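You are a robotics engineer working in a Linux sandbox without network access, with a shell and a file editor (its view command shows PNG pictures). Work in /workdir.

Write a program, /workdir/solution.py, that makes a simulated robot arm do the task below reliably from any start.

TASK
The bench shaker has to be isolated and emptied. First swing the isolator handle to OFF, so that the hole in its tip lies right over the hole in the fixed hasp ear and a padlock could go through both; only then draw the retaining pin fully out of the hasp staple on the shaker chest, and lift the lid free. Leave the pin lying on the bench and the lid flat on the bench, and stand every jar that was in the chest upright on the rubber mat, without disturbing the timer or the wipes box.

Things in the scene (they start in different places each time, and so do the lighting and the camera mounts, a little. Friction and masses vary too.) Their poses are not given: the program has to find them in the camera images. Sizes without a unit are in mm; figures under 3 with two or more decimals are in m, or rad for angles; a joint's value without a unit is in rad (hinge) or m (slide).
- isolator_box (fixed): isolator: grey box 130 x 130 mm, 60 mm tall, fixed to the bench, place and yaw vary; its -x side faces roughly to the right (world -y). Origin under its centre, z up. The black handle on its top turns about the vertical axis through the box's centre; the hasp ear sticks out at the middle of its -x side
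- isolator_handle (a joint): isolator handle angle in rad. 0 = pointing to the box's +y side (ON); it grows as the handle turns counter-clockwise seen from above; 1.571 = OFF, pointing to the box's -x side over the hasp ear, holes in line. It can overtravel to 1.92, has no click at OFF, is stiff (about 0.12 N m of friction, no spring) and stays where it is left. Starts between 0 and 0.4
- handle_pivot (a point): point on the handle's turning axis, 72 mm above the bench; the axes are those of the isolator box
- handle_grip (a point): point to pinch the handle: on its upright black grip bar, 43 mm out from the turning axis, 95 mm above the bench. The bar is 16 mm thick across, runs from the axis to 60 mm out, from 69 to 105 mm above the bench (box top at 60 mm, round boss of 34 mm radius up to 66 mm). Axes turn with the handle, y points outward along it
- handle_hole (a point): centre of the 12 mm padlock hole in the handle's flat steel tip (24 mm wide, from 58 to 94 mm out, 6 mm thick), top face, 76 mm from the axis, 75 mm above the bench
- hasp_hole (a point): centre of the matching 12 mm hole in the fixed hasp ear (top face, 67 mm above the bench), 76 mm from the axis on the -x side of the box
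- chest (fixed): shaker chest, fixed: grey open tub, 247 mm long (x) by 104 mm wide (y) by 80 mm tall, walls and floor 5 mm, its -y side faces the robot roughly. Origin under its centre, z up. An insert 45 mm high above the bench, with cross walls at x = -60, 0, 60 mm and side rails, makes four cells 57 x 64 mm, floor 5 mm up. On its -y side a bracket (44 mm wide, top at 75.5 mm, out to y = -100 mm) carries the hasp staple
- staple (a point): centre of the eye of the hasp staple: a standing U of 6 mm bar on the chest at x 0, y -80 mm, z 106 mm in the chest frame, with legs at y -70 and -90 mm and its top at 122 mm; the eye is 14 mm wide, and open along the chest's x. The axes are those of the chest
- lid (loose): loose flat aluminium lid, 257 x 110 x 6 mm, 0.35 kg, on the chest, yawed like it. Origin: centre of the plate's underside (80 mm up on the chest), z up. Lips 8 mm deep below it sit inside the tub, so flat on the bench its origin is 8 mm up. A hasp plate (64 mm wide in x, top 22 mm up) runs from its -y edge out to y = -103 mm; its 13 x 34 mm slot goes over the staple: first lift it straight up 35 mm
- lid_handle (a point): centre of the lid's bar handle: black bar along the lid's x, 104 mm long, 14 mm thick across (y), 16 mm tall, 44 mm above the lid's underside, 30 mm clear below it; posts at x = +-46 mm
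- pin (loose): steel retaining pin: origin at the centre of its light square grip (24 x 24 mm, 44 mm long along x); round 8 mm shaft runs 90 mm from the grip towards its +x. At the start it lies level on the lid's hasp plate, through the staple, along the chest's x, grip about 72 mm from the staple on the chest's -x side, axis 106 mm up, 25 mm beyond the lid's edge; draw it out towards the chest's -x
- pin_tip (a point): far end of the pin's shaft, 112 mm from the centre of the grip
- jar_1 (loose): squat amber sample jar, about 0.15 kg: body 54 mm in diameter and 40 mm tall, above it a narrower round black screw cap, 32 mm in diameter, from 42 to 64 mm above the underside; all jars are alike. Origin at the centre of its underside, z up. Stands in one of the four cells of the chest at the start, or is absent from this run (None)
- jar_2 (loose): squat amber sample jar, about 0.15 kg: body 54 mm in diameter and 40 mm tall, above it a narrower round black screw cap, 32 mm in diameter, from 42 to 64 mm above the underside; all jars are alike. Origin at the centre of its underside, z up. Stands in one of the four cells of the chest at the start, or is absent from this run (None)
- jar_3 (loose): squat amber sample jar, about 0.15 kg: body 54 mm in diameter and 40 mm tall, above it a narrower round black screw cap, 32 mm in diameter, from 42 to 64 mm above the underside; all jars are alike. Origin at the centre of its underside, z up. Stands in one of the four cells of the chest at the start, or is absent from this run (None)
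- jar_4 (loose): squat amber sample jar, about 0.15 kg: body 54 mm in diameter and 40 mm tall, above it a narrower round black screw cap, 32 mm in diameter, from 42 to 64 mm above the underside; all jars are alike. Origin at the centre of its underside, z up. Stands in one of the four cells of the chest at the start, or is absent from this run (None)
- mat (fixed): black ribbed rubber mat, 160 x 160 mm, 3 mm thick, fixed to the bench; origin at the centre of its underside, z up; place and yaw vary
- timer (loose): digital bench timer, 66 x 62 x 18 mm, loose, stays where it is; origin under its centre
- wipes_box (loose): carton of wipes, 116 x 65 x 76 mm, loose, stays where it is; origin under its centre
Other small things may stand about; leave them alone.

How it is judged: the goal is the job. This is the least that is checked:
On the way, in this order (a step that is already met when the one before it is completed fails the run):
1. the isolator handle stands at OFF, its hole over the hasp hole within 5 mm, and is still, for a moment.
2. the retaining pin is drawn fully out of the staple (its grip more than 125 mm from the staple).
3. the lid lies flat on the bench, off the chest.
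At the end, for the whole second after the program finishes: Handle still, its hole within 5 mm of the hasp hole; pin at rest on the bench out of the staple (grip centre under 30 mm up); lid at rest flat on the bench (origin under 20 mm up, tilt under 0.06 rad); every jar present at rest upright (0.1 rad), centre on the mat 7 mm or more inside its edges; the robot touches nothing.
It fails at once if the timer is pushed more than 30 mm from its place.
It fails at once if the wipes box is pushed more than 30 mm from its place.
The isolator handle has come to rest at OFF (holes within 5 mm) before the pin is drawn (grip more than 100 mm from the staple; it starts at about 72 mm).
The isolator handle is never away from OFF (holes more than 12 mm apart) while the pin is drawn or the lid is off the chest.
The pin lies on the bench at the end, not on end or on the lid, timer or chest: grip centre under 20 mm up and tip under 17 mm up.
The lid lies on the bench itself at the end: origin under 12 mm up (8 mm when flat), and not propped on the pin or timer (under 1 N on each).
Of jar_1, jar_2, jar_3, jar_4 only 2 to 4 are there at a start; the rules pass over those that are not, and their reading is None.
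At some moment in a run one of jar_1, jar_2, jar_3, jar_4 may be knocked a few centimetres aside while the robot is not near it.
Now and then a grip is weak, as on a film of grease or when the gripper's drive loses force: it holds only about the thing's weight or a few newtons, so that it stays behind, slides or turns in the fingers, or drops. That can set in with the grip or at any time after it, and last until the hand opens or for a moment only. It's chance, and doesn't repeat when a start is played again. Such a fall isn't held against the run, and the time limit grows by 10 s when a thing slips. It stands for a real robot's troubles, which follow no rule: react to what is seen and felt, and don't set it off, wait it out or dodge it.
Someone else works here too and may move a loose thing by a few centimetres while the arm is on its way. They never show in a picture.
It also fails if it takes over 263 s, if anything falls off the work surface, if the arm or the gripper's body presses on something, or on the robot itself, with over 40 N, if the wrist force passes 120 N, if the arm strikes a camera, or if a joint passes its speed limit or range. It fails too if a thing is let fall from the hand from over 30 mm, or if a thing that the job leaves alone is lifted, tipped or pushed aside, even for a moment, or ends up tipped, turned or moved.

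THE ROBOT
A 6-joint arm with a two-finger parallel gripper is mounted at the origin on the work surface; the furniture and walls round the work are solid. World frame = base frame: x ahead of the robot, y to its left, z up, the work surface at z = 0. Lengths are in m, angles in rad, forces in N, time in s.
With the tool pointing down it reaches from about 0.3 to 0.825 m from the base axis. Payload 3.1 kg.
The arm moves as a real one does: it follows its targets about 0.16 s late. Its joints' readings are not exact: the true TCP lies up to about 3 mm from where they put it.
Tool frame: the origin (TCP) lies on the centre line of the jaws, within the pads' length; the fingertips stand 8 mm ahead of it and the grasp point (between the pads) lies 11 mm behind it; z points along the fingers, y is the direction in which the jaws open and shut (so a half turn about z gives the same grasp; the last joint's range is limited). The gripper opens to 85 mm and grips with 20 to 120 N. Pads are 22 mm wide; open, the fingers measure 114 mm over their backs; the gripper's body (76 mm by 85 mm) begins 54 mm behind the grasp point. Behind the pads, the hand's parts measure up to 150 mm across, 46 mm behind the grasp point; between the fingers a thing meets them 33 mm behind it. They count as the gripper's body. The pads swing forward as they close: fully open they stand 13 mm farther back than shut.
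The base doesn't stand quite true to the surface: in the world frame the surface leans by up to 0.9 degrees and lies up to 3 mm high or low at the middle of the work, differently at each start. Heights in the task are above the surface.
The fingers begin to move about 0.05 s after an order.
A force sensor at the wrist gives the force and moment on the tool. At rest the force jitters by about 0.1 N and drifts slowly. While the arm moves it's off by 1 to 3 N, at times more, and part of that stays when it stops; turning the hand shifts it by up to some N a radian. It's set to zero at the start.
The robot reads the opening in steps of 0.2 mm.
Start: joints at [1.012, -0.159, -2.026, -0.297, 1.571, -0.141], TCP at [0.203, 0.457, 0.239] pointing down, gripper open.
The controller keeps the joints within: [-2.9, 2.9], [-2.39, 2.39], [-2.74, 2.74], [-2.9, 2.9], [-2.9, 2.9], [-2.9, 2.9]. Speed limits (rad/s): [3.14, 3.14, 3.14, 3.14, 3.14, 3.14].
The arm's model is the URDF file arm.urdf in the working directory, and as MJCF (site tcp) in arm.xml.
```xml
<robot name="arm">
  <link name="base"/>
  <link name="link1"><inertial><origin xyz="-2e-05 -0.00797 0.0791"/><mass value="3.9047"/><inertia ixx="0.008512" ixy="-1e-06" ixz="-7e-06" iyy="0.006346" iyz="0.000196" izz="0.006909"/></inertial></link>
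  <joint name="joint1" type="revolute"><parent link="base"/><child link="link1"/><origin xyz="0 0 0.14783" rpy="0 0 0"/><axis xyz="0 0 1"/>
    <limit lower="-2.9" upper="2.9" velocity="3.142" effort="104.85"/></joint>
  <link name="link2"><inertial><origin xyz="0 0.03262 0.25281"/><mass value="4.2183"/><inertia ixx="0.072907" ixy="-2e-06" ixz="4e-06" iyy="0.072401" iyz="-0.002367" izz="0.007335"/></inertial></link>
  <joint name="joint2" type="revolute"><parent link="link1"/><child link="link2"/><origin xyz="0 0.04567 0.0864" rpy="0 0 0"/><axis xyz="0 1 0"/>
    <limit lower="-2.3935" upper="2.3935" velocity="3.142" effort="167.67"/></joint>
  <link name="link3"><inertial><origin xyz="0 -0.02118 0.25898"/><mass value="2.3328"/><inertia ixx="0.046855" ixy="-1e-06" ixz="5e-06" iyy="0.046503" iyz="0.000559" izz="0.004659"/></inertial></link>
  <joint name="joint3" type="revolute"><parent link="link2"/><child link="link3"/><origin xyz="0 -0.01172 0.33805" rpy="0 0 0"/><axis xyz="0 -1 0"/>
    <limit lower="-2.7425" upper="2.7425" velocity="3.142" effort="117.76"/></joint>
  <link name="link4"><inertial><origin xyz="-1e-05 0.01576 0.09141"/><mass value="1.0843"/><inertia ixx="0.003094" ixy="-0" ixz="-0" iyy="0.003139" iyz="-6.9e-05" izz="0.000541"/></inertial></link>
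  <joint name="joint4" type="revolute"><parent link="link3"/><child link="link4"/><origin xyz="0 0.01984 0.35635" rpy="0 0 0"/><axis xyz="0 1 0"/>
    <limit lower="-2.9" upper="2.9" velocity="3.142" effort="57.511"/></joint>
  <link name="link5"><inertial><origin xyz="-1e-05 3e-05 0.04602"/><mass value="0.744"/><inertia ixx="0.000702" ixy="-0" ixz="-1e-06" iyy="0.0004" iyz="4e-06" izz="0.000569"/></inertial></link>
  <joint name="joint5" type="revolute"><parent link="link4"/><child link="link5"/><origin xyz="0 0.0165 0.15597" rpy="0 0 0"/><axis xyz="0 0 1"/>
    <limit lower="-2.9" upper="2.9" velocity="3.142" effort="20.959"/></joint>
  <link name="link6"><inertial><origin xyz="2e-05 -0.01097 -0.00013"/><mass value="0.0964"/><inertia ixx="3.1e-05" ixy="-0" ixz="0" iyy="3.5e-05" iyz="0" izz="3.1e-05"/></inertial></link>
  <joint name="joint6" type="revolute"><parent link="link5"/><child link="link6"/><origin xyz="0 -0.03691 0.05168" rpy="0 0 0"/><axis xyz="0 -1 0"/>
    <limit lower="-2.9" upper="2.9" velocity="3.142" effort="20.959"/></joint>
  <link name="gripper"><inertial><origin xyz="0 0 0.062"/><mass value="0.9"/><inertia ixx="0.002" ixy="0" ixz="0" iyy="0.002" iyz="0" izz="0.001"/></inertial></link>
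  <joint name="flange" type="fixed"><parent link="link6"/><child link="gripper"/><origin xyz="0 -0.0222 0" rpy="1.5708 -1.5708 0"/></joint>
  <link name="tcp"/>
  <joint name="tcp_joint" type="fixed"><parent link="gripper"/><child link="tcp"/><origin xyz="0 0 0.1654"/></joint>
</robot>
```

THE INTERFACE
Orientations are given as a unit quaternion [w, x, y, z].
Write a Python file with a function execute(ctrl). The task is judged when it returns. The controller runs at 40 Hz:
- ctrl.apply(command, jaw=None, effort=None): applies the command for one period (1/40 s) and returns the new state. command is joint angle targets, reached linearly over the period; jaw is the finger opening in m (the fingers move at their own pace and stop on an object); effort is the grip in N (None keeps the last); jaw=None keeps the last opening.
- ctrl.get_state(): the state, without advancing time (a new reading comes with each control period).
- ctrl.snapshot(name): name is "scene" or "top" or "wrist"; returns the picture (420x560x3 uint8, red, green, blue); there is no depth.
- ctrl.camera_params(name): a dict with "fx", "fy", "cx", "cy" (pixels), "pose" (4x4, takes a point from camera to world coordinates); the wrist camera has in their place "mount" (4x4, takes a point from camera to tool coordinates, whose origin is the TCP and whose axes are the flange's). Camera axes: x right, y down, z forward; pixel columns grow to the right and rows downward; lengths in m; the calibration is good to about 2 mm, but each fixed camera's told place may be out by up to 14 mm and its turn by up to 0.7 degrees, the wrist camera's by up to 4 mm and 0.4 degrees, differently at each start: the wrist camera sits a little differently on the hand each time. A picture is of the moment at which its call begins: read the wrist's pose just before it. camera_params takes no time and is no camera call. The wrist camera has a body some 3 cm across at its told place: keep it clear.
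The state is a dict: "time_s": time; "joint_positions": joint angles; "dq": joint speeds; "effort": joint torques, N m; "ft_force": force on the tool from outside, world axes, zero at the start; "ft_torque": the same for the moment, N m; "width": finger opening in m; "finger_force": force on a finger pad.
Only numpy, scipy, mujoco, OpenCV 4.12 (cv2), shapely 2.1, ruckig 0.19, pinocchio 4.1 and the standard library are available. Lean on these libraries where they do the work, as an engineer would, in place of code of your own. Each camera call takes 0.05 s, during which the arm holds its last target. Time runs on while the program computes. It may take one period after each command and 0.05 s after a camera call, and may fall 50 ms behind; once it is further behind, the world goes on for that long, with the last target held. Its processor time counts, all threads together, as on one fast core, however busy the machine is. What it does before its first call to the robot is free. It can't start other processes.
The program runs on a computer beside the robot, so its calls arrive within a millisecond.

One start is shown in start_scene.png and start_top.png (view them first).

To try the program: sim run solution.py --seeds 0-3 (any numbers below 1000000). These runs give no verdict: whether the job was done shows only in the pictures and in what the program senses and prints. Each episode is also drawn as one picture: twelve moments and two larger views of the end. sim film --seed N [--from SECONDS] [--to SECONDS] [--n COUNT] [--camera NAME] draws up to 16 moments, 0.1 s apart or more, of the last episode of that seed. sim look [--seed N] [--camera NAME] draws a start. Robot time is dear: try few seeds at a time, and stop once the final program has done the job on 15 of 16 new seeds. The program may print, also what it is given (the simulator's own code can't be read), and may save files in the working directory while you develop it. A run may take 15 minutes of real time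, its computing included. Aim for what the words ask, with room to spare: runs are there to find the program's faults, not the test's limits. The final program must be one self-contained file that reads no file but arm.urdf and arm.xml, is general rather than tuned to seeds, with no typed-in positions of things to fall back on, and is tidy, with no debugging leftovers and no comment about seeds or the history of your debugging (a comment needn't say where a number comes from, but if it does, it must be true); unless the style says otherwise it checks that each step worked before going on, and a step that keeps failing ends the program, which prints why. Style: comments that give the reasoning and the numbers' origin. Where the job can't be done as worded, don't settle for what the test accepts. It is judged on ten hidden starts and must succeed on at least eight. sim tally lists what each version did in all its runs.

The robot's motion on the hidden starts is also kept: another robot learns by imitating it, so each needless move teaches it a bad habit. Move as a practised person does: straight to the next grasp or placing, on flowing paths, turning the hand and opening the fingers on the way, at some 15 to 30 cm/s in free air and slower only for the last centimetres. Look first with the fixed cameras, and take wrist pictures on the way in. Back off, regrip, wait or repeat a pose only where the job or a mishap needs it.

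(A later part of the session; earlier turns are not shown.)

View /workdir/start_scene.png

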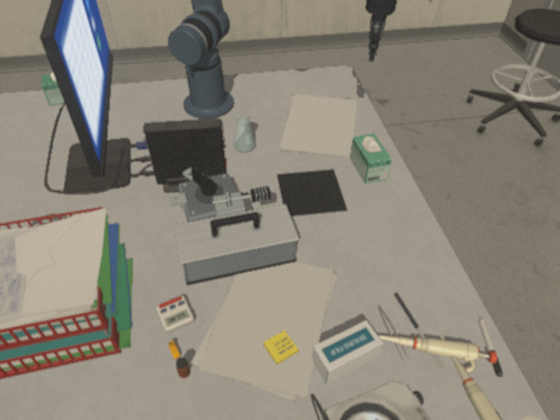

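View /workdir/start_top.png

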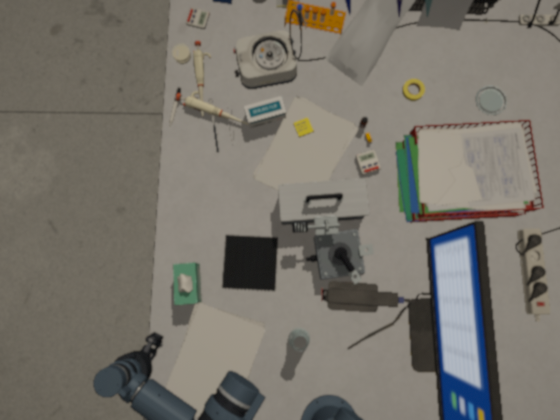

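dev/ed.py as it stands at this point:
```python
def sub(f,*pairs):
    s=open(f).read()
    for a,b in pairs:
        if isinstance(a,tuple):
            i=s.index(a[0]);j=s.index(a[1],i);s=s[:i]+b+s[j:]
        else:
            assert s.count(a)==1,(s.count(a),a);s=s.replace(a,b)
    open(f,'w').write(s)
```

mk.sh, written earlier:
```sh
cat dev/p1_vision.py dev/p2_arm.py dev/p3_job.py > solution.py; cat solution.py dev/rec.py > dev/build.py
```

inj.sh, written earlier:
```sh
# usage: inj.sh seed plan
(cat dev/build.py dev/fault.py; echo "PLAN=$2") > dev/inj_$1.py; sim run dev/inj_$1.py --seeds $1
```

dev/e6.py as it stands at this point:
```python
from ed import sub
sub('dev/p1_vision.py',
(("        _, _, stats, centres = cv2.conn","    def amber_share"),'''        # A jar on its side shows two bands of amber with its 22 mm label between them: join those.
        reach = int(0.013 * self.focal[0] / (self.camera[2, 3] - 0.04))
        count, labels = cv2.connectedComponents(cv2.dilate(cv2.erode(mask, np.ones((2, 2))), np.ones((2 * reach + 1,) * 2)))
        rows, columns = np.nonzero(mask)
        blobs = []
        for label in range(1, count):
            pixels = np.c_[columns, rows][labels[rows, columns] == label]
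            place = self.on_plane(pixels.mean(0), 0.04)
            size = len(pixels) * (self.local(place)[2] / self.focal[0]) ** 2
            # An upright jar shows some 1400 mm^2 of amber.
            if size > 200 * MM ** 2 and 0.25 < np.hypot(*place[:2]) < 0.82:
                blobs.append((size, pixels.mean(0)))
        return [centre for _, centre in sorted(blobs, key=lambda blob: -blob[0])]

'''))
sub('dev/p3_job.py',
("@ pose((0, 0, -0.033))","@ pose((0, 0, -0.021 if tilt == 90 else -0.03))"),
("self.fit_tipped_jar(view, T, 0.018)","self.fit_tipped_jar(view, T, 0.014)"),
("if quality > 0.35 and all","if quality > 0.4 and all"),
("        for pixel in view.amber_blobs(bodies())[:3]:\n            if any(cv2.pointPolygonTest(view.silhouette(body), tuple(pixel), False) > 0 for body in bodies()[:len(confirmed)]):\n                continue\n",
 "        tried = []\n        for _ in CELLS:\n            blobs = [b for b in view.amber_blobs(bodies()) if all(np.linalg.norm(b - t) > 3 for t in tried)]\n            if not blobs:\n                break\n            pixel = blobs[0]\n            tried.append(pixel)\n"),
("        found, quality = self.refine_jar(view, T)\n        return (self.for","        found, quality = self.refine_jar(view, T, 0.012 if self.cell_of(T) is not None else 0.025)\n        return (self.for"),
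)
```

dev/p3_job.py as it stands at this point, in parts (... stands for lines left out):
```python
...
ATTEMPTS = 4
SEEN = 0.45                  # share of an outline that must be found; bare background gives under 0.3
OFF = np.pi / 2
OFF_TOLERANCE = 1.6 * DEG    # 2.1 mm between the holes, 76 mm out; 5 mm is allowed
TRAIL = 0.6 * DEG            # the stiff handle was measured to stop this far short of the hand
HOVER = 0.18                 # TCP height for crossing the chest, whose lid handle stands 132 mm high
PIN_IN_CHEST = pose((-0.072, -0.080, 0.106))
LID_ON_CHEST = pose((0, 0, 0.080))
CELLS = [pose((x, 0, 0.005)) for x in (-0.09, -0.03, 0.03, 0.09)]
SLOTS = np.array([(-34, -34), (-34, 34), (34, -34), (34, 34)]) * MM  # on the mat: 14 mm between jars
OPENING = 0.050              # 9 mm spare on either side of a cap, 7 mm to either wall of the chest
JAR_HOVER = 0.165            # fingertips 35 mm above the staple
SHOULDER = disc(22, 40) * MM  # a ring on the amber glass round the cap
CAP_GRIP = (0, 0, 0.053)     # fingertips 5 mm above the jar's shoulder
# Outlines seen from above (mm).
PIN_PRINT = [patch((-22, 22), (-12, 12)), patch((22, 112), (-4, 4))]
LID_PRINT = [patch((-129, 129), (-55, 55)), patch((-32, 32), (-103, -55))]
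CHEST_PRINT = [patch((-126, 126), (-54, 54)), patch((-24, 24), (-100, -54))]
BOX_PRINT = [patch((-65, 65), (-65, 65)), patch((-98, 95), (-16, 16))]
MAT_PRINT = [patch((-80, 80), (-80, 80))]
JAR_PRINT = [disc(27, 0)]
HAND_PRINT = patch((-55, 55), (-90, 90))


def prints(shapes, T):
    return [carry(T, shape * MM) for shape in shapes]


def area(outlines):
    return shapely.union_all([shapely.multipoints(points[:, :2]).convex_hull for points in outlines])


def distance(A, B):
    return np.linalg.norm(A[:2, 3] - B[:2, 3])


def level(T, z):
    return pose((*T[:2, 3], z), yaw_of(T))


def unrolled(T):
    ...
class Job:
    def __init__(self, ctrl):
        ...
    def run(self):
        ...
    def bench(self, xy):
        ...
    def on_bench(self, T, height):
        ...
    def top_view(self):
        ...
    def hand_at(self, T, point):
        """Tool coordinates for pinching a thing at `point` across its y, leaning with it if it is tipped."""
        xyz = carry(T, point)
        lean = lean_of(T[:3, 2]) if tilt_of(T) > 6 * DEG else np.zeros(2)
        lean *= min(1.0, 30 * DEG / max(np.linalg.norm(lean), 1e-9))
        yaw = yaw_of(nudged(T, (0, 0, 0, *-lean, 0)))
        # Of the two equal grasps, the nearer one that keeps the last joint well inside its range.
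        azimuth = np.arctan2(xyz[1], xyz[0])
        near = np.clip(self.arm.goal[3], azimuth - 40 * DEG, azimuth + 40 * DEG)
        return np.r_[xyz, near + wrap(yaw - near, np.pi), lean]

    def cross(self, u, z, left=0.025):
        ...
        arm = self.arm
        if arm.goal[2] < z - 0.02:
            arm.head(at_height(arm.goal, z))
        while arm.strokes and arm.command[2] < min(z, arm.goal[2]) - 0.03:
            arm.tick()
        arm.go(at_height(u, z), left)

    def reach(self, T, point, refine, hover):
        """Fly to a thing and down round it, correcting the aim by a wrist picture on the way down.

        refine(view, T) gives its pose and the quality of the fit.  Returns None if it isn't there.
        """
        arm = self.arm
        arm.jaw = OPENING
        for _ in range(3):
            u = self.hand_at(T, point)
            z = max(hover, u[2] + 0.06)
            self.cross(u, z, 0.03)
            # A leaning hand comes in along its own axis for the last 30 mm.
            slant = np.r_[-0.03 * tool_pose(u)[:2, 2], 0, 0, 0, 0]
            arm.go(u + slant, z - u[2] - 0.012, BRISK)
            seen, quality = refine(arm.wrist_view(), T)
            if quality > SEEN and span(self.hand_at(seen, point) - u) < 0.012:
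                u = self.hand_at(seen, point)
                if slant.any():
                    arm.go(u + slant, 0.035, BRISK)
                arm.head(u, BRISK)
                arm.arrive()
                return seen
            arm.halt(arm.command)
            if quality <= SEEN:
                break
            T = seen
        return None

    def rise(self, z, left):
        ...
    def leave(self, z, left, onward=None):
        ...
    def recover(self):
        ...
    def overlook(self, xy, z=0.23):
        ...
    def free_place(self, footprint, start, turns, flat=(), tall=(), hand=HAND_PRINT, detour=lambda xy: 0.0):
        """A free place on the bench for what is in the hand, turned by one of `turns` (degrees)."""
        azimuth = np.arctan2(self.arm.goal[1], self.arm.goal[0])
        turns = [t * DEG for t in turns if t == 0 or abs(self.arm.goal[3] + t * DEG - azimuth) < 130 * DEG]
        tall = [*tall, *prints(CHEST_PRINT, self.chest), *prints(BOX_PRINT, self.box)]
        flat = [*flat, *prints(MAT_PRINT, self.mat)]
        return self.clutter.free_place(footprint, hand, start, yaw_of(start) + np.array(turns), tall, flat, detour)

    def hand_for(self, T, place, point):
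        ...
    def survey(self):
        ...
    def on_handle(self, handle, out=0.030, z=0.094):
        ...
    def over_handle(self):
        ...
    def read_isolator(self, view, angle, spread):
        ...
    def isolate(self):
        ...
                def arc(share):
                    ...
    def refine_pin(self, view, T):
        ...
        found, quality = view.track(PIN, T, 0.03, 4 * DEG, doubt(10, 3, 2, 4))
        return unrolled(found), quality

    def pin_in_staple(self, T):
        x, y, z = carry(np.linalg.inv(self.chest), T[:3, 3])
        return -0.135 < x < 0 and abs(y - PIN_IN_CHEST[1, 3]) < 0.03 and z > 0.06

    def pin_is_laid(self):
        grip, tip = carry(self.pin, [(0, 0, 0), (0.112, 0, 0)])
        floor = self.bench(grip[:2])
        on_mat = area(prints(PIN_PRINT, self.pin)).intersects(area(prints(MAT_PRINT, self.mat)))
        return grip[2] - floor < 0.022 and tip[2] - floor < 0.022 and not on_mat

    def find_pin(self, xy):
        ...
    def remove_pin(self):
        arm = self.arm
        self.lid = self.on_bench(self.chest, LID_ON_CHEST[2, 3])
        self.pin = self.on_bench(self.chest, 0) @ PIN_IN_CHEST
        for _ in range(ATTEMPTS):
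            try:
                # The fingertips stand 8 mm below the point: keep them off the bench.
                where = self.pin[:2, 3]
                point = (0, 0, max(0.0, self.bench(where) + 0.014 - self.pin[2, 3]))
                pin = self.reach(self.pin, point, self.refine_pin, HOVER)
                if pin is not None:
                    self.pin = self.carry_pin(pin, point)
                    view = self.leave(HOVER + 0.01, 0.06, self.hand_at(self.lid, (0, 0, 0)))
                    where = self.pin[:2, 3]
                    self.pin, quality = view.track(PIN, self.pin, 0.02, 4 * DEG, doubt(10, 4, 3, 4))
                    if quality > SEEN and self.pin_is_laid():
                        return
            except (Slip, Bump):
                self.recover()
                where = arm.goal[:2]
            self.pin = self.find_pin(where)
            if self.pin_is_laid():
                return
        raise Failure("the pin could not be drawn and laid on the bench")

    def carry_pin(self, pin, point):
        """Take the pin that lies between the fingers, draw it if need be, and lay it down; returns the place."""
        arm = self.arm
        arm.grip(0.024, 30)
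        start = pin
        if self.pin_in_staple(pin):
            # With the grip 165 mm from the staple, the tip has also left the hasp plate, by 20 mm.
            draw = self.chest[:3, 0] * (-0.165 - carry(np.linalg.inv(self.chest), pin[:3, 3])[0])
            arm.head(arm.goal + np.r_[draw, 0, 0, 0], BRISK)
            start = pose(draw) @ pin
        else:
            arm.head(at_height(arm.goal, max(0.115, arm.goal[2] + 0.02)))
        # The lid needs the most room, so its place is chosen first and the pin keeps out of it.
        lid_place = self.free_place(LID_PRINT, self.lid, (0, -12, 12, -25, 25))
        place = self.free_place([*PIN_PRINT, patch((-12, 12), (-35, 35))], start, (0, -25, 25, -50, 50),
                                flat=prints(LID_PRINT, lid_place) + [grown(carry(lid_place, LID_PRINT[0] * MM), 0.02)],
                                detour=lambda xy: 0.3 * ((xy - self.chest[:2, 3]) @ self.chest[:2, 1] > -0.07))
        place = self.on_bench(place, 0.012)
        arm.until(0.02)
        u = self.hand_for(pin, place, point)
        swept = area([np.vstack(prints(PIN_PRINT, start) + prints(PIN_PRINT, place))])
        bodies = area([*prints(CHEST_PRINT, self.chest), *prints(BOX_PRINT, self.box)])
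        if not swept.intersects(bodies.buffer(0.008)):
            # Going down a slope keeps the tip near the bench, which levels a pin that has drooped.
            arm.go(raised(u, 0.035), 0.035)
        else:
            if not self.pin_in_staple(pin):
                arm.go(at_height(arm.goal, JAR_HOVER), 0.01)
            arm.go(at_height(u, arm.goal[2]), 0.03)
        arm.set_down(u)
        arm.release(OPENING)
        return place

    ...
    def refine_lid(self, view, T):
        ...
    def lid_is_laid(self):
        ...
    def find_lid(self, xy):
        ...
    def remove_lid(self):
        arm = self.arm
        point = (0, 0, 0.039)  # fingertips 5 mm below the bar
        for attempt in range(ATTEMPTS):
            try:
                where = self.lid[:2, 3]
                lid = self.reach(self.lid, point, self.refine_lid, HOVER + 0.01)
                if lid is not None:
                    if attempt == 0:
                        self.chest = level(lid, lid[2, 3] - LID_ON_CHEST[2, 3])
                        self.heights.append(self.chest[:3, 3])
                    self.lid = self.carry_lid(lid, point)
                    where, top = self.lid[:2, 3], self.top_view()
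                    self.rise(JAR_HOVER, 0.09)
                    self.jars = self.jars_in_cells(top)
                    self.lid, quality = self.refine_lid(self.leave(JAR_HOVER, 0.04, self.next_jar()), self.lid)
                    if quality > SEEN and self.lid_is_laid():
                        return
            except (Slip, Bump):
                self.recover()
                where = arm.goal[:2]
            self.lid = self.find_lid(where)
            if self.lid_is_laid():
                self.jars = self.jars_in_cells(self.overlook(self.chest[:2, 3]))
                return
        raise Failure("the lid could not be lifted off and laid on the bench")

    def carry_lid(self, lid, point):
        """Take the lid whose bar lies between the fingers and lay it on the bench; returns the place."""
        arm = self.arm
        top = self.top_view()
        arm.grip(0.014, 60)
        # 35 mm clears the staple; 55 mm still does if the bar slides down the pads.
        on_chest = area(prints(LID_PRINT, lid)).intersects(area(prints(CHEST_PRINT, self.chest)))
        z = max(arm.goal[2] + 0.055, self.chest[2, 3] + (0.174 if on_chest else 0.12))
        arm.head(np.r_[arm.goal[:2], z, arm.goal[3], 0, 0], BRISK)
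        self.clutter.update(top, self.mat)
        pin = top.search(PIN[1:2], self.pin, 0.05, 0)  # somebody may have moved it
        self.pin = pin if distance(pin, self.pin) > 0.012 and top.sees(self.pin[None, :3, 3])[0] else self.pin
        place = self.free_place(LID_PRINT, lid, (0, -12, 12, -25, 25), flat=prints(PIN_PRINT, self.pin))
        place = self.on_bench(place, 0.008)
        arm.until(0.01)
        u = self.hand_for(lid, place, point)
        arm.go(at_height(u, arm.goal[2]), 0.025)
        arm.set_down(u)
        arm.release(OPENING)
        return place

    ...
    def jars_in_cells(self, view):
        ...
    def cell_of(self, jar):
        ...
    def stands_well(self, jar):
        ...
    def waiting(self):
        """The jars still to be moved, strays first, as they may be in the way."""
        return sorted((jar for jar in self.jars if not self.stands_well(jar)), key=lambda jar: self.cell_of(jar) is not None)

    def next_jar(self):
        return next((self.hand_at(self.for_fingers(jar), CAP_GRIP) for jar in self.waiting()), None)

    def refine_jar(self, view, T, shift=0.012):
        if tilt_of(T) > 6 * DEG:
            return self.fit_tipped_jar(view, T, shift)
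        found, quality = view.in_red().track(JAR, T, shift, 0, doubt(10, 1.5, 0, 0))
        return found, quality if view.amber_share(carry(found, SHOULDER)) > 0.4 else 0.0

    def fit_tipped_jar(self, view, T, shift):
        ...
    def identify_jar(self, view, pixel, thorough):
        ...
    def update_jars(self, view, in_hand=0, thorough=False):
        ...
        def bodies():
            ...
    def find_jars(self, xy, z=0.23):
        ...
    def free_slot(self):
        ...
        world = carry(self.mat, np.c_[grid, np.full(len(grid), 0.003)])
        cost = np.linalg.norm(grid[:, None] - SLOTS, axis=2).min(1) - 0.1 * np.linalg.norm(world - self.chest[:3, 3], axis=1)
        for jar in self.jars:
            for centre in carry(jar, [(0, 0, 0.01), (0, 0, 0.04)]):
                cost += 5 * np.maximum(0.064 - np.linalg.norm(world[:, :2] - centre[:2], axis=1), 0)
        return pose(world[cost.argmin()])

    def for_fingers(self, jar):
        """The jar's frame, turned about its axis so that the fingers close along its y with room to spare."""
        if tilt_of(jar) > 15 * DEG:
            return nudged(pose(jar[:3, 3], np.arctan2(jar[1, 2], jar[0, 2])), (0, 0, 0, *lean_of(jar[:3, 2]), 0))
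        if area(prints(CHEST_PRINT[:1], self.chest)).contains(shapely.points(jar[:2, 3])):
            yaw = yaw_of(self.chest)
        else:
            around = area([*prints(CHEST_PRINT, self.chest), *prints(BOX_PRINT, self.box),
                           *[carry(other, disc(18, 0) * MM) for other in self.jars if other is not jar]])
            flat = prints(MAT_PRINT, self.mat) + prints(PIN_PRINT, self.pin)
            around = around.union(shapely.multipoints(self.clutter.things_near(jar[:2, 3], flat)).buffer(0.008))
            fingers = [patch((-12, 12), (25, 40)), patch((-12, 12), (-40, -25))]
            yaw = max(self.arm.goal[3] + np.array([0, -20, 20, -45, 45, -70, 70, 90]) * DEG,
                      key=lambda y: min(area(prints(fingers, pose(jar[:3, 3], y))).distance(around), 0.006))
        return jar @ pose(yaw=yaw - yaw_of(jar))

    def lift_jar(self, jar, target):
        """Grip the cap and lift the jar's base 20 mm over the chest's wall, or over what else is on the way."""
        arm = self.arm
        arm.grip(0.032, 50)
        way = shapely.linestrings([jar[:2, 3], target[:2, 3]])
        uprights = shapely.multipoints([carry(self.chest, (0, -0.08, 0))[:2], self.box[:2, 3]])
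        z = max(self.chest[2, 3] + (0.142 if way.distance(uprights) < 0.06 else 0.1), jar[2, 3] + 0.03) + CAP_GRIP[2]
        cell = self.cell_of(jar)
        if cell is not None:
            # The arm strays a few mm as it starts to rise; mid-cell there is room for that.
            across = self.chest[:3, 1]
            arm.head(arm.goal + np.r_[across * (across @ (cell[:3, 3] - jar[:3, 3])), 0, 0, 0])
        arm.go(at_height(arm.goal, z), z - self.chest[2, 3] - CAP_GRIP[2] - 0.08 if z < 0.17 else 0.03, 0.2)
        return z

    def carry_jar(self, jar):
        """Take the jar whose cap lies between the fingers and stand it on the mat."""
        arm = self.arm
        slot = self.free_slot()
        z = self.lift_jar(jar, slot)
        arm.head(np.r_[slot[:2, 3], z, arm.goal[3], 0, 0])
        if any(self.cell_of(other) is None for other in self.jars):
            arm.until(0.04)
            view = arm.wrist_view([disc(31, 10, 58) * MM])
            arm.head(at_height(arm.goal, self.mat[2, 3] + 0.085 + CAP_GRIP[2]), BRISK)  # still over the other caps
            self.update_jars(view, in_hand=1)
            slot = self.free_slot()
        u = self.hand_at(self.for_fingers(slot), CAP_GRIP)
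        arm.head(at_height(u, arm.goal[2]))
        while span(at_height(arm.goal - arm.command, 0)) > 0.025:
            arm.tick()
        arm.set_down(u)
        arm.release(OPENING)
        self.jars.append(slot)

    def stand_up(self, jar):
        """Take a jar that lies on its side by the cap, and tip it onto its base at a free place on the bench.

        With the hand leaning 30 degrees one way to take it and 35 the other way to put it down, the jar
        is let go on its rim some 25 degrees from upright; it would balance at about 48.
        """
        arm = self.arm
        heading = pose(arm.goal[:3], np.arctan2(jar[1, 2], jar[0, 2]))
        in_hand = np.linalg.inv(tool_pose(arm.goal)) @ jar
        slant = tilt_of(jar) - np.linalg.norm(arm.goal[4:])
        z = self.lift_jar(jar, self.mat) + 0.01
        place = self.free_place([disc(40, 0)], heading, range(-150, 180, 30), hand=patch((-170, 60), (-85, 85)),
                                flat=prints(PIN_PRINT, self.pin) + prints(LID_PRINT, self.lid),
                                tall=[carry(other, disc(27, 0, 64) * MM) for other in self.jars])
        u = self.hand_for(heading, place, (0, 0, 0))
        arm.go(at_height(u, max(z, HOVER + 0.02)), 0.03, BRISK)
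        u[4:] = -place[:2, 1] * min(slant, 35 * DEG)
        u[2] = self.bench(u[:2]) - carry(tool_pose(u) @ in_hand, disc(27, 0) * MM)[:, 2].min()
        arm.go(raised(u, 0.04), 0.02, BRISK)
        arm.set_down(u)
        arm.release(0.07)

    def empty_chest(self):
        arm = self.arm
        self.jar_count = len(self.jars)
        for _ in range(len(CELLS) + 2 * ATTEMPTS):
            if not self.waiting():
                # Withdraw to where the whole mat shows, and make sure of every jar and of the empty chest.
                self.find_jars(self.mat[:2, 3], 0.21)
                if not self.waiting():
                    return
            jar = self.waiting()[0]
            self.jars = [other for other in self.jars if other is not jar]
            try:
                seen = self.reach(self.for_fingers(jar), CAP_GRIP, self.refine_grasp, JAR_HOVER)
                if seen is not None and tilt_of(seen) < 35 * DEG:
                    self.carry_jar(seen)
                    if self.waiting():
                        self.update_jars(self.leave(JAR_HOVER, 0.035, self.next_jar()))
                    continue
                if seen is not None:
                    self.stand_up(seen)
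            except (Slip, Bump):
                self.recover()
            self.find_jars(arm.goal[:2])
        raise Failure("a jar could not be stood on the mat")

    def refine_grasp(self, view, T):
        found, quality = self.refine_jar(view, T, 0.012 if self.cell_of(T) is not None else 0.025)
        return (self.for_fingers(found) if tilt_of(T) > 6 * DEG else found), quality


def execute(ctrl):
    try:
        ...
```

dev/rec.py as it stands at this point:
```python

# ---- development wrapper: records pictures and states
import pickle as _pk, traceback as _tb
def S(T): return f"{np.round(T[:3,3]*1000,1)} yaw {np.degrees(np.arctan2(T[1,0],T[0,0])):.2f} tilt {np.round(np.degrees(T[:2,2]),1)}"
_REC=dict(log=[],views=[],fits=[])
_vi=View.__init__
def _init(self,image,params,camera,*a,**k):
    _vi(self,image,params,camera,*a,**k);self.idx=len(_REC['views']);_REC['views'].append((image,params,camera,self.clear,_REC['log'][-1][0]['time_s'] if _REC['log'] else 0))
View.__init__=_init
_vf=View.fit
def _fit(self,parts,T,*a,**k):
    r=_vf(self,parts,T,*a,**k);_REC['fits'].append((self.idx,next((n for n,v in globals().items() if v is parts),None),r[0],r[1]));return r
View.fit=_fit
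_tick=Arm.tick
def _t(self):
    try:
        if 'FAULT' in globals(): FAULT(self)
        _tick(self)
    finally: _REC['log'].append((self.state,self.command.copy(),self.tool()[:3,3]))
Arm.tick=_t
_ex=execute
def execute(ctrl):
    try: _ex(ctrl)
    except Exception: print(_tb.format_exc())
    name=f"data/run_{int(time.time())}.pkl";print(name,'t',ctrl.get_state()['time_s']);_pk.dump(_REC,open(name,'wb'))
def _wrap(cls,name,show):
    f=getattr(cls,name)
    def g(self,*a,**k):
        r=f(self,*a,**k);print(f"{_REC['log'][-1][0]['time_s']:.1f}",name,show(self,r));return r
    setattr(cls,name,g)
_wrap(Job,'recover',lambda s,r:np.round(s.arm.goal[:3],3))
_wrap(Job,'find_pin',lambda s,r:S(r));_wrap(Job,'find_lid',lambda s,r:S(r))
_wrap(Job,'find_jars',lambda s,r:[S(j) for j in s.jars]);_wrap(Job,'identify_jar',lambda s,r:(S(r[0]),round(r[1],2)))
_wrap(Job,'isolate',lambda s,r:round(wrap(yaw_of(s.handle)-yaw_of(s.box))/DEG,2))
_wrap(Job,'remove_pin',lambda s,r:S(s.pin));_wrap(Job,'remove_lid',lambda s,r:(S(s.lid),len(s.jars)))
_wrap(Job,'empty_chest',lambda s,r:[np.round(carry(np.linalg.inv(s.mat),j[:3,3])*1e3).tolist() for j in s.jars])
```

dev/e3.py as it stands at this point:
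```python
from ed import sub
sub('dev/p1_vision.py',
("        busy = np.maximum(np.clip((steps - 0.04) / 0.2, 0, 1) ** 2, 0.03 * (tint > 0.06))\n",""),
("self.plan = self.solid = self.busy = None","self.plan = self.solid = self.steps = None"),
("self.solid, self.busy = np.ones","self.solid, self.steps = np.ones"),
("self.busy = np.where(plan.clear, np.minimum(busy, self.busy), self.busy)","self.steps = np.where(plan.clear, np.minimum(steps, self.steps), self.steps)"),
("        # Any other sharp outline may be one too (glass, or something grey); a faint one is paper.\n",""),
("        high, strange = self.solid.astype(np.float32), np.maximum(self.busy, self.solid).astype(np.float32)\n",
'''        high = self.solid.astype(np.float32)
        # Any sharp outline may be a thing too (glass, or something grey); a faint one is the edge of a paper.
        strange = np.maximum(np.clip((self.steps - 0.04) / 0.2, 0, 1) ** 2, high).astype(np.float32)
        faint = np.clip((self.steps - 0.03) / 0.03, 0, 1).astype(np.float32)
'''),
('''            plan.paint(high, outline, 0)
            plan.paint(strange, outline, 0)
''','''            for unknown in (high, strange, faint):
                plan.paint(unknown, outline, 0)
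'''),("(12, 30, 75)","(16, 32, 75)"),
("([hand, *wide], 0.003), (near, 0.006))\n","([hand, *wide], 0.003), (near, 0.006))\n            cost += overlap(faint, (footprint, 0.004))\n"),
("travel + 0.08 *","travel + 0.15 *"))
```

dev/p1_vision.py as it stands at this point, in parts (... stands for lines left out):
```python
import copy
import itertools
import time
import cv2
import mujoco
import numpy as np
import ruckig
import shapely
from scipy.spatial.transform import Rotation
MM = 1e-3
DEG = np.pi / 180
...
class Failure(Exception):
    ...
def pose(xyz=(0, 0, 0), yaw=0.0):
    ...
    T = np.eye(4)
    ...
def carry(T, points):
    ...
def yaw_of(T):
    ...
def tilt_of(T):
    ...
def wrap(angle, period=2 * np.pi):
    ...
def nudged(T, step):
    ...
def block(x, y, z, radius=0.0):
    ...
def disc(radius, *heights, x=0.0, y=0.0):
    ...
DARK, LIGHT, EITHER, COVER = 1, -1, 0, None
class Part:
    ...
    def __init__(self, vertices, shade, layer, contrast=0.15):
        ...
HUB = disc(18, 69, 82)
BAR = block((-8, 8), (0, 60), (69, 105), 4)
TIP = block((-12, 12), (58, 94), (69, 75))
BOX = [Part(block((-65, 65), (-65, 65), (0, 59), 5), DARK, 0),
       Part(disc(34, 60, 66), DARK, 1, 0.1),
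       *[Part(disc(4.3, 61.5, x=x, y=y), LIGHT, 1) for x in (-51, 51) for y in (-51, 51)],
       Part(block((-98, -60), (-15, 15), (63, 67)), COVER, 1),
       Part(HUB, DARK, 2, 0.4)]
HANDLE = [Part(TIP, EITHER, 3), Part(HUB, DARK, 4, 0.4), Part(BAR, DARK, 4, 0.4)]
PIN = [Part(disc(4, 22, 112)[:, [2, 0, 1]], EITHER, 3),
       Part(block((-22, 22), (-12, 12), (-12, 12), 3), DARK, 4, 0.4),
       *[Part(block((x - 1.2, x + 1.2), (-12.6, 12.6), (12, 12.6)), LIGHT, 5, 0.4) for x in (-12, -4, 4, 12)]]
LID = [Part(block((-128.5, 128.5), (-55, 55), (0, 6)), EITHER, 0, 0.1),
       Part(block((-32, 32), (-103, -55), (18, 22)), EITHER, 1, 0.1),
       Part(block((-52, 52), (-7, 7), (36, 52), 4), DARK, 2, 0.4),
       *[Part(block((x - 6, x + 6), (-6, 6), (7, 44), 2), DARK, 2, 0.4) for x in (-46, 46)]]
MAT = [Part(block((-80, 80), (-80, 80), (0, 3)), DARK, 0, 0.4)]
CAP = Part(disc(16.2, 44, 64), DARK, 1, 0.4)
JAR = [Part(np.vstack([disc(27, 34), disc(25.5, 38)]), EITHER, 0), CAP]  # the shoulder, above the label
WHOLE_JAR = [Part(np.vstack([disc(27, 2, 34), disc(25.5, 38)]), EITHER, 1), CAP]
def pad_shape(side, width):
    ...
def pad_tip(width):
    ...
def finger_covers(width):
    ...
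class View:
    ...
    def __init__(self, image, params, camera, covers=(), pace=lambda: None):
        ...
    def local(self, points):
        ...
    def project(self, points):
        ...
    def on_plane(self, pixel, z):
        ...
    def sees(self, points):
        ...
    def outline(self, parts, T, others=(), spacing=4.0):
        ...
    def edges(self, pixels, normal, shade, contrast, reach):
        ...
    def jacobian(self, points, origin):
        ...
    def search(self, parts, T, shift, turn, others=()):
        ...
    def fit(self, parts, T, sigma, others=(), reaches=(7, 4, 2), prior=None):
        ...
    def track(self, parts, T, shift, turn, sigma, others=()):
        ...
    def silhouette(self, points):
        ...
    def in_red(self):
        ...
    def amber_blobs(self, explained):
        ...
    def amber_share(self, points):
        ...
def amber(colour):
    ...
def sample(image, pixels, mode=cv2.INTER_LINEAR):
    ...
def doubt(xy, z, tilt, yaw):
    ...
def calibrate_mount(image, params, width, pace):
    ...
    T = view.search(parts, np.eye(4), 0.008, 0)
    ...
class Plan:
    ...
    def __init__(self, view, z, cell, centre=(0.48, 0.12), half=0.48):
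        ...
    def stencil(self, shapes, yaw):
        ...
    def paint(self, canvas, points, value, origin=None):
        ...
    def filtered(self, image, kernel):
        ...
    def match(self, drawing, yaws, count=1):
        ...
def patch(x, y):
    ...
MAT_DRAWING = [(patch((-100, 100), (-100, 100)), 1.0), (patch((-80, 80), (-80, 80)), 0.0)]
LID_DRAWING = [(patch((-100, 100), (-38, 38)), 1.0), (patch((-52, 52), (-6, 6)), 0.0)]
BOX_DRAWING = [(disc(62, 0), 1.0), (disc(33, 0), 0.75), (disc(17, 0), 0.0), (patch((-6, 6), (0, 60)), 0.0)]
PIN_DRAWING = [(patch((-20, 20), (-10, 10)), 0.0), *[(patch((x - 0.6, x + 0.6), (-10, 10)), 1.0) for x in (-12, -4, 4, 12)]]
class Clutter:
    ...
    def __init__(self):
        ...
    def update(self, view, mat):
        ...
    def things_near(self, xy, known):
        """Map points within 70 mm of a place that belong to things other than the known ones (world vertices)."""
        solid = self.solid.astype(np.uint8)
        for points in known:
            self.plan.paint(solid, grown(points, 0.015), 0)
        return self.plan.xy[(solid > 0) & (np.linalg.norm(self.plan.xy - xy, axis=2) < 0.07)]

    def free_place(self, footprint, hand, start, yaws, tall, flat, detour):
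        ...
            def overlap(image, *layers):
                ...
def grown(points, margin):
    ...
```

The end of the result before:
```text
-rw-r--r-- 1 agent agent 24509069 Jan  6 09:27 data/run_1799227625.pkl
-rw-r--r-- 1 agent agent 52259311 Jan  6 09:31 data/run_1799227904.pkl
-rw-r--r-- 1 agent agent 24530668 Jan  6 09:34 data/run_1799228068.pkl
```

```bash
cd /workdir; cat > dev/e7.py <<'E'
from ed import sub
sub('dev/p3_job.py',
('''        lean *= min(1.0, 30 * DEG / max(np.linalg.norm(lean), 1e-9))
''','''        # Leaning towards the base lowers the forearm, by 0.21 m per rad, onto what stands on the bench there.
        inward = np.array([xyz[1], -xyz[0]]) / np.hypot(*xyz[:2])
        lean *= min(1.0, 38 * DEG / max(np.linalg.norm(lean), 1e-9), 8 * DEG / max(lean @ inward, 1e-9))
'''),
("def reach(self, T, point, refine, hover):","def reach(self, T, aim, refine, hover):"),
("        refine(view, T) gives its pose and the quality of the fit.  Returns None if it isn't there.","        aim(T) gives the tool coordinates of the grasp, refine(view, T) the thing's pose and the quality\n        of the fit.  Returns that pose, or None if the thing isn't there."),
("            u = self.hand_at(T, point)\n","            u = aim(T)\n"),
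('''            if quality > SEEN and span(self.hand_at(seen, point) - u) < 0.012:
                u = self.hand_at(seen, point)
''','''            planned, u = u, aim(seen) if quality > SEEN else u
            if quality > SEEN and span(u - planned) < 0.012:
'''),
(("                # The fingertips stand 8 mm below","                if pin is not None"),'''                where = self.pin[:2, 3]
                pin = self.reach(self.pin, self.on_pin, self.refine_pin, HOVER)
'''),
("self.carry_pin(pin, point)","self.carry_pin(pin)"),
("def carry_pin(self, pin, point):","def carry_pin(self, pin):"),
("    def pin_is_laid(self):",'''    def on_pin(self, T):
        """The fingertips stand 8 mm below the TCP: keep them off the bench, and off the lid beside the staple."""
        u = self.hand_at(T, (0, 0, 0))
        return at_height(u, max(u[2], self.chest[2, 3] + 0.099 if self.pin_in_staple(T) else self.bench(u[:2]) + 0.014))

    def pin_is_laid(self):'''),
(("        start = pin\n","        # The lid needs the most room"),'''        point = carry(np.linalg.inv(pin), arm.goal[:3])
        if self.pin_in_staple(pin):
            # With the grip 165 mm from the staple, the tip has also left the hasp plate, by 20 mm.
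            start = self.chest @ pose((-0.165, *PIN_IN_CHEST[1:3, 3]))
        else:
            start = level(pin, max(0.115, pin[2, 3] + 0.02))
        arm.head(self.hand_for(pin, start, point), BRISK)
'''),
("        u = self.hand_for(pin, place, point)\n","        u = self.hand_for(start, place, point)\n"),
("self.reach(self.lid, point, self.refine_lid","self.reach(self.lid, lambda T: self.hand_at(T, point), self.refine_lid"),
("        arm.head(np.r_[arm.goal[:2], z, arm.goal[3], 0, 0], BRISK)\n","        arm.head(at_height(arm.goal, z), BRISK)\n"),
("next((self.hand_at(self.for_fingers(jar), CAP_GRIP) for jar in self.waiting()), None)","next((self.on_jar(jar) for jar in self.waiting()), None)"),
(("    def for_fingers","    def lift_jar"),'''    def hand_room(self, u, jar):
        """The least distance between the open hand at u and the things around a jar."""
        points = carry(tool_pose(u), HAND_POINTS)
        solids = [(self.chest, CHEST_SOLIDS), (self.box, BOX_SOLIDS), (self.lid, LID_SOLIDS)]
        room = 1.0
        for T, boxes in solids:
            local = carry(np.linalg.inv(T), points)[:, None]
            outside = np.maximum(boxes[:, :, 0] - local, local - boxes[:, :, 1])
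            room = min(room, outside.max(2).min())
        for other in self.jars:
            x, y, z = carry(np.linalg.inv(other), points).T
            if other is not jar:
                room = min(room, *(np.maximum(np.hypot(x, y) - r, z - top).min() for r, top in ((0.027, 0.04), (0.016, 0.064))))
        # Whatever else the top camera shows is taken to be as tall as the wipes box with its tissue.
        flat = [*prints(MAT_PRINT, self.mat), *prints(PIN_PRINT, self.pin), *prints(LID_PRINT, self.lid),
                *prints(CHEST_PRINT, self.chest), *prints(BOX_PRINT, self.box)]
        things = self.clutter.things_near(u[:2], flat)
        if len(things):
            beside = np.linalg.norm(points[:, None, :2] - things, axis=2).min(1) - 0.008
            room = min(room, np.maximum(beside, points[:, 2] - 0.1).min())
        return room

    def on_jar(self, jar):
        """Tool coordinates on a jar's cap: the handiest grasp that has 5 mm of room, or else the roomiest."""
        cap, tilt = carry(jar, CAP_GRIP), tilt_of(jar)
        if self.cell_of(jar) is not None:
            return self.hand_at(pose(cap, yaw_of(self.chest)), (0, 0, 0))
        if tilt < 15 * DEG:
            frames = [pose(cap, self.arm.goal[3] + turn * DEG) for turn in (0, -20, 20, -45, 45, -70, 70, 90)]
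        else:
            # The jaws stay square to the jar's axis; the hand leans with the jar, and may roll about it.
            heading = pose(cap, np.arctan2(jar[1, 2], jar[0, 2]))
            frames = [nudged(nudged(heading, (0, 0, 0, *heading[:3, 1] * min(tilt, lean * DEG))), (0, 0, 0, *jar[:3, 2] * roll * DEG))
                      for roll in (0, -22, 22) for lean in (30, 15, 0)]
        best = (-np.inf, None)
        for frame in frames:
            self.arm.pace()
            u = self.hand_at(frame, (0, 0, 0))
            best = max(best, (self.hand_room(u, jar), u), key=lambda grasp: grasp[0])
            if best[0] > 0.005:
                break
        if best[0] < -0.004:
            raise Failure("a jar lies where the hand cannot get at it")
        return best[1]

'''),
("u = self.hand_at(self.for_fingers(slot), CAP_GRIP)","u = self.on_jar(slot)"),
(("        With the hand leaning 30","        arm.go(raised(u, 0.04)"),'''        The hand leans over until the jar is at most 30 degrees from upright and lets go of it on its rim;
        it would balance there at about 48, so it settles on its base.
        """
        arm = self.arm
        in_hand = np.linalg.inv(tool_pose(arm.goal)) @ jar
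        held = tool_pose(np.r_[arm.goal[:4], 0, 0]) @ in_hand
        heading = pose(arm.goal[:3], np.arctan2(held[1, 2], held[0, 2]))
        lean = np.clip(tilt_of(held) - 25 * DEG, min(tilt_of(held), 35 * DEG), 55 * DEG)
        self.lift_jar(jar, self.mat)
        # It leans away from the cap, which must not be towards the base.
        outward = np.arctan2(self.mat[1, 3], self.mat[0, 3])
        turns = [t for t in range(-165, 180, 15) if np.cos(yaw_of(heading) + t * DEG - outward) < -0.1]
        place = self.free_place([disc(40, 0)], heading, turns, hand=patch((-180, 50), (-80, 80)),
                                flat=prints(PIN_PRINT, self.pin) + prints(LID_PRINT, self.lid),
                                tall=[carry(other, disc(27, 0, 64) * MM) for other in self.jars])
        u = self.hand_for(heading, place, (0, 0, 0))
        arm.go(at_height(u, max(arm.goal[2], HOVER + 0.02)), 0.03, BRISK)
        u[4:] = -place[:2, 1] * lean
        u[2] = 0.0
        u[2] = self.bench(u[:2]) - carry(tool_pose(u) @ in_hand, disc(27, 0) * MM)[:, 2].min()
'''),
("at most 30 degrees from upright","some 25 degrees from upright"),
("self.reach(self.for_fingers(jar), CAP_GRIP, self.refine_grasp, JAR_HOVER)","self.reach(jar, self.on_jar, self.refine_jar, JAR_HOVER)"),
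("if seen is not None and tilt_of(seen) < 35 * DEG:","if seen is not None and tilt_of(seen) - np.linalg.norm(arm.goal[4:]) < 15 * DEG:"),
(("\n    def refine_grasp","\n\ndef execute"),""),
("def refine_jar(self, view, T, shift=0.012):\n","def refine_jar(self, view, T, shift=None):\n        shift = shift or (0.025 if self.cell_of(T) is None else 0.012)\n"),
("HAND_PRINT = patch((-55, 55), (-90, 90))\n",'''HAND_PRINT = patch((-55, 55), (-90, 90))

# What the hand must keep out of, as boxes (x, y and z ranges).
CHEST_SOLIDS = MM * np.array([((-124, 124), (47, 52), (0, 80)), ((-124, 124), (-52, -47), (0, 80)),
                              ((-124, -118), (-52, 52), (0, 80)), ((118, 124), (-52, 52), (0, 80)),
                              ((-22, 22), (-100, -52), (0, 76)), ((-3, 3), (-93, -67), (0, 122))])
BOX_SOLIDS = MM * np.array([((-65, 65), (-65, 65), (0, 66)), ((-94, 19), (-19, 19), (0, 105)), ((65, 95), (-8, 8), (0, 40))])
LID_SOLIDS = MM * np.array([((-129, 129), (-55, 55), (-8, 6)), ((-32, 32), (-103, -55), (0, 22)), ((-52, 52), (-7, 7), (0, 52))])
# Points on the hand at OPENING, in the tool frame: pads, links, knuckles, body and camera.
HAND_POINTS = MM * np.array([(sx * x, sy * y, z) for sx in (-1, 0, 1) for sy in (-1, 1) for x, y, z in (
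    (11, 25, 5), (11, 32, 5), (11, 39, -15), (13, 42, -32), (15, 56, -45), (18, 70, -57), (18, 70, -80),
    (38, 43, -65), (38, 14, -65), (38, 43, -110), (38, 43, -160))] + [*block((66, 100), (-17, 17), (-152, -118))])
'''),
("turns = [t * DEG for t in turns if t == 0 or abs(self.arm.goal[3] + t * DEG - azimuth) < 130 * DEG]","turns = [t * DEG for t in turns if t == 0 or abs(self.arm.goal[3] + t * DEG - azimuth) < 135 * DEG]"),
)
sub('dev/p1_vision.py',("within 70 mm","within 120 mm"),("axis=2) < 0.07)]","axis=2) < 0.12)]"))
sub('dev/rec.py',("    except Exception: print(_tb.format_exc())\n","    except BaseException: print(_tb.format_exc()[-700:])\n"),("print(name,'t',ctrl.get_state()['time_s']);_pk.dump(_REC,open(name,'wb'))","_pk.dump(_REC,open(name,'wb'));print(name)"),("int(time.time())","time.time_ns()//10**9}_{time.time_ns()%997"))
E
python dev/e7.py; sh dev/mk.sh; sh dev/inj.sh 7 "[(24,.45,.3,3),(14,1.05,.3,3),(32,1.0,.3,3)]" > /tmp/i7 & sh dev/inj.sh 8 "[(24,1.0,.06,.2),(32,.8,.3,3),(32,1.25,.3,3)]" > /tmp/i6; wait; cat /tmp/i7 /tmp/i6
```

```text
seed 7: stopped at 42.43 s: the arm or the gripper's body pressed on something with over 40 N (arm forearm on monitor_c0) (42.43 s, 1.82 s of it while the program computed)
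  peaks (forces smoothed over 0.04 s; joint_speed as a share of its limit): {'wrist_N': 19.87, 'joint_speed': 0.51}; upsets: ['jar_2 knocked at 29.2 s']
  printed:
    7.2 isolate 90.0
    10.2 INJECT 24 [0.564 0.145 0.103]
    11.2 recover [0.558 0.232 0.102]
    12.3 find_pin [564.  170.4  89.9] yaw -94.11 tilt [ 0.7 10.4]
    18.0 remove_pin [325.3 260.8  12.5] yaw -94.73 tilt [-0.7 -5.3]
    22.2 INJECT 14 [0.639 0.094 0.174]
    23.1 recover [0.644 0.262 0.17 ]
    23.9 find_lid [639.8 136.4  81.9] yaw -94.54 tilt [-0.  -1.2]
    30.4 remove_lid ('[648.2 351.9   7.6] yaw -94.53 tilt [ 0.7 -0.7]', 3)
    34.1 INJECT 32 [0.631 0.091 0.147]
    35.1 recover [0.508 0.174 0.149]
    36.1 identify_jar ('[602.2  90.4  44. ] yaw -147.94 tilt [-23.9 -19.1]', 0.6)
    36.1 find_jars ['[633.   29.9   0.9] yaw -94.23 tilt [0. 0.]', '[628.6 -30.    0.9] yaw -94.23 tilt [0. 0.]', '[602.2  90.4  44. ] yaw -147.94 tilt [-23.9 -19.1]']
    40.3 identify_jar ('[574.3 101.7  59.9] yaw 1.65 tilt [0. 0.]', 0.32)
    ~~~~~~~~~~~~^^^^^^^^^^^
      File "/workdir/dev/inj_7.py", line 899, in overlook
        arm.arrive(0.005)
        ~~~~~~~~~~^^^^^^^
      File "/workdir/dev/inj_7.py", line 644, in arrive
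        self.until(0.0)
        ~~~~~~~~~~^^^^^
      File "/workdir/dev/inj_7.py", line 636, in until
        self.tick()
        ~~~~~~~~~^^
      File "/workdir/dev/inj_7.py", line 1454, in _t
        _tick(self)
        ~~~~~^^^^^^
      File "/workdir/dev/inj_7.py", line 603, in tick
        self.state = self.ctrl.apply(self.joints, jaw=self.jaw, effort=self.effort)
                     ~~~~~~~~~~~~~~~^^^^^^^^^^^^^^^^^^^^^^^^^^^^^^^^^^^^^^^^^^^^^^^
    Over: ended
    
    data/run_1799228319_490.pkl
seed 7 drawn, picture: /workdir/pics/film_23_7.png
1 run
seed 8: ran (67.06 s, 7.83 s of it while the program computed)
  peaks (forces smoothed over 0.04 s; joint_speed as a share of its limit): {'wrist_N': 16.83, 'joint_speed': 0.61}; upsets: ['jar_3 knocked at 16.9 s']
  printed:
    7.2 isolate 90.07
    10.6 INJECT 24 [0.527 0.227 0.098]
    12.8 remove_pin [326.8 199.3  13.4] yaw -86.00 tilt [ 0.4 -4. ]
    20.2 remove_lid ('[660.6 355.4   3.2] yaw -98.33 tilt [0.9 0. ]', 2)
    23.7 INJECT 32 [0.627 0.097 0.126]
    24.6 recover [0.554 0.159 0.148]
    25.6 identify_jar ('[617.3  90.6  13.5] yaw 5.91 tilt [40.1  3.8]', 0.69)
    25.6 find_jars ['[6.336e+02 3.560e+01 3.000e-01] yaw -86.23 tilt [0. 0.]', '[617.3  90.6  13.5] yaw 5.91 tilt [40.1  3.8]']
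    30.4 identify_jar ('[610.8  98.4  21.9] yaw 3.64 tilt [45.  -1.3]', 0.56)
    30.4 find_jars ['[6.336e+02 3.560e+01 3.000e-01] yaw -86.23 tilt [0. 0.]', '[610.8  98.4  21.9] yaw 3.64 tilt [45.  -1.3]']
    33.1 identify_jar ('[613.2  94.7  17.3] yaw -2.28 tilt [42.4  2.3]', 0.81)
    33.1 find_jars ['[6.336e+02 3.560e+01 3.000e-01] yaw -86.23 tilt [0. 0.]', '[613.2  94.7  17.3] yaw -2.28 tilt [42.4  2.3]']
    36.7 identify_jar ('[613.8  94.3  18.4] yaw -2.86 tilt [41.9  2.7]', 0.84)
    36.7 find_jars ['[6.336e+02 3.560e+01 3.000e-01] yaw -86.23 tilt [0. 0.]', '[613.8  94.3  18.4] yaw -2.86 tilt [41.9  2.7]']
    40.6 identify_jar ('[613.7  94.3  18.5] yaw -4.43 tilt [42.   2.6]', 0.81)
    40.6 find_jars ['[6.336e+02 3.560e+01 3.000e-01] yaw -86.23 tilt [0. 0.]', '[613.7  94.3  18.5] yaw -4.43 tilt [42.   2.6]']
    44.5 identify_jar ('[611.8  94.7  15.9] yaw -7.09 tilt [43.7  2.3]', 0.75)
    44.5 find_jars ['[6.336e+02 3.560e+01 3.000e-01] yaw -86.23 tilt [0. 0.]', '[611.8  94.7  15.9] yaw -7.09 tilt [43.7  2.3]']
    47.9 identify_jar ('[610.1  98.5  20.7] yaw 3.79 tilt [45.6 -1.5]', 0.56)
    47.9 find_jars ['[6.336e+02 3.560e+01 3.000e-01] yaw -86.23 tilt [0. 0.]', '[610.1  98.5  20.7] yaw 3.79 tilt [45.6 -1.5]']
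    50.6 identify_jar ('[613.   94.6  17.6] yaw -18.16 tilt [42.6  2.5]', 0.79)
    50.6 find_jars ['[6.336e+02 3.560e+01 3.000e-01] yaw -86.23 tilt [0. 0.]', '[613.   94.6  17.6] yaw -18.16 tilt [42.6  2.5]']
    54.4 identify_jar ('[613.3  94.2  17.4] yaw -3.16 tilt [42.3  2.8]', 0.84)
    54.4 find_jars ['[6.336e+02 3.560e+01 3.000e-01] yaw -86.23 tilt [0. 0.]', '[613.3  94.2  17.4] yaw -3.16 tilt [42.3  2.8]']
    58.6 identify_jar ('[611.9  94.7  16.1] yaw -4.34 tilt [43.4  2.3]', 0.79)
    58.6 find_jars ['[6.336e+02 3.560e+01 3.000e-01] yaw -86.23 tilt [0. 0.]', '[611.9  94.7  16.1] yaw -4.34 tilt [43.4  2.3]']
    62.0 identify_jar ('[610.3  98.5  21.2] yaw 2.62 tilt [45.6 -1.6]', 0.57)
    62.0 find_jars ['[6.336e+02 3.560e+01 3.000e-01] yaw -86.23 tilt [0. 0.]', '[610.3  98.5  21.2] yaw 2.62 tilt [45.6 -1.6]']
    64.8 identify_jar ('[611.6  94.8  15.4] yaw -6.77 tilt [43.8  2.2]', 0.82)
    64.8 find_jars ['[6.336e+02 3.560e+01 3.000e-01] yaw -86.23 tilt [0. 0.]', '[611.6  94.8  15.4] yaw -6.77 tilt [43.8  2.2]']
    Stopped: a jar could not be stood on the mat
    data/run_1799228387_195.pkl
seed 8 drawn, picture: /workdir/pics/film_22_8.png
1 run
```

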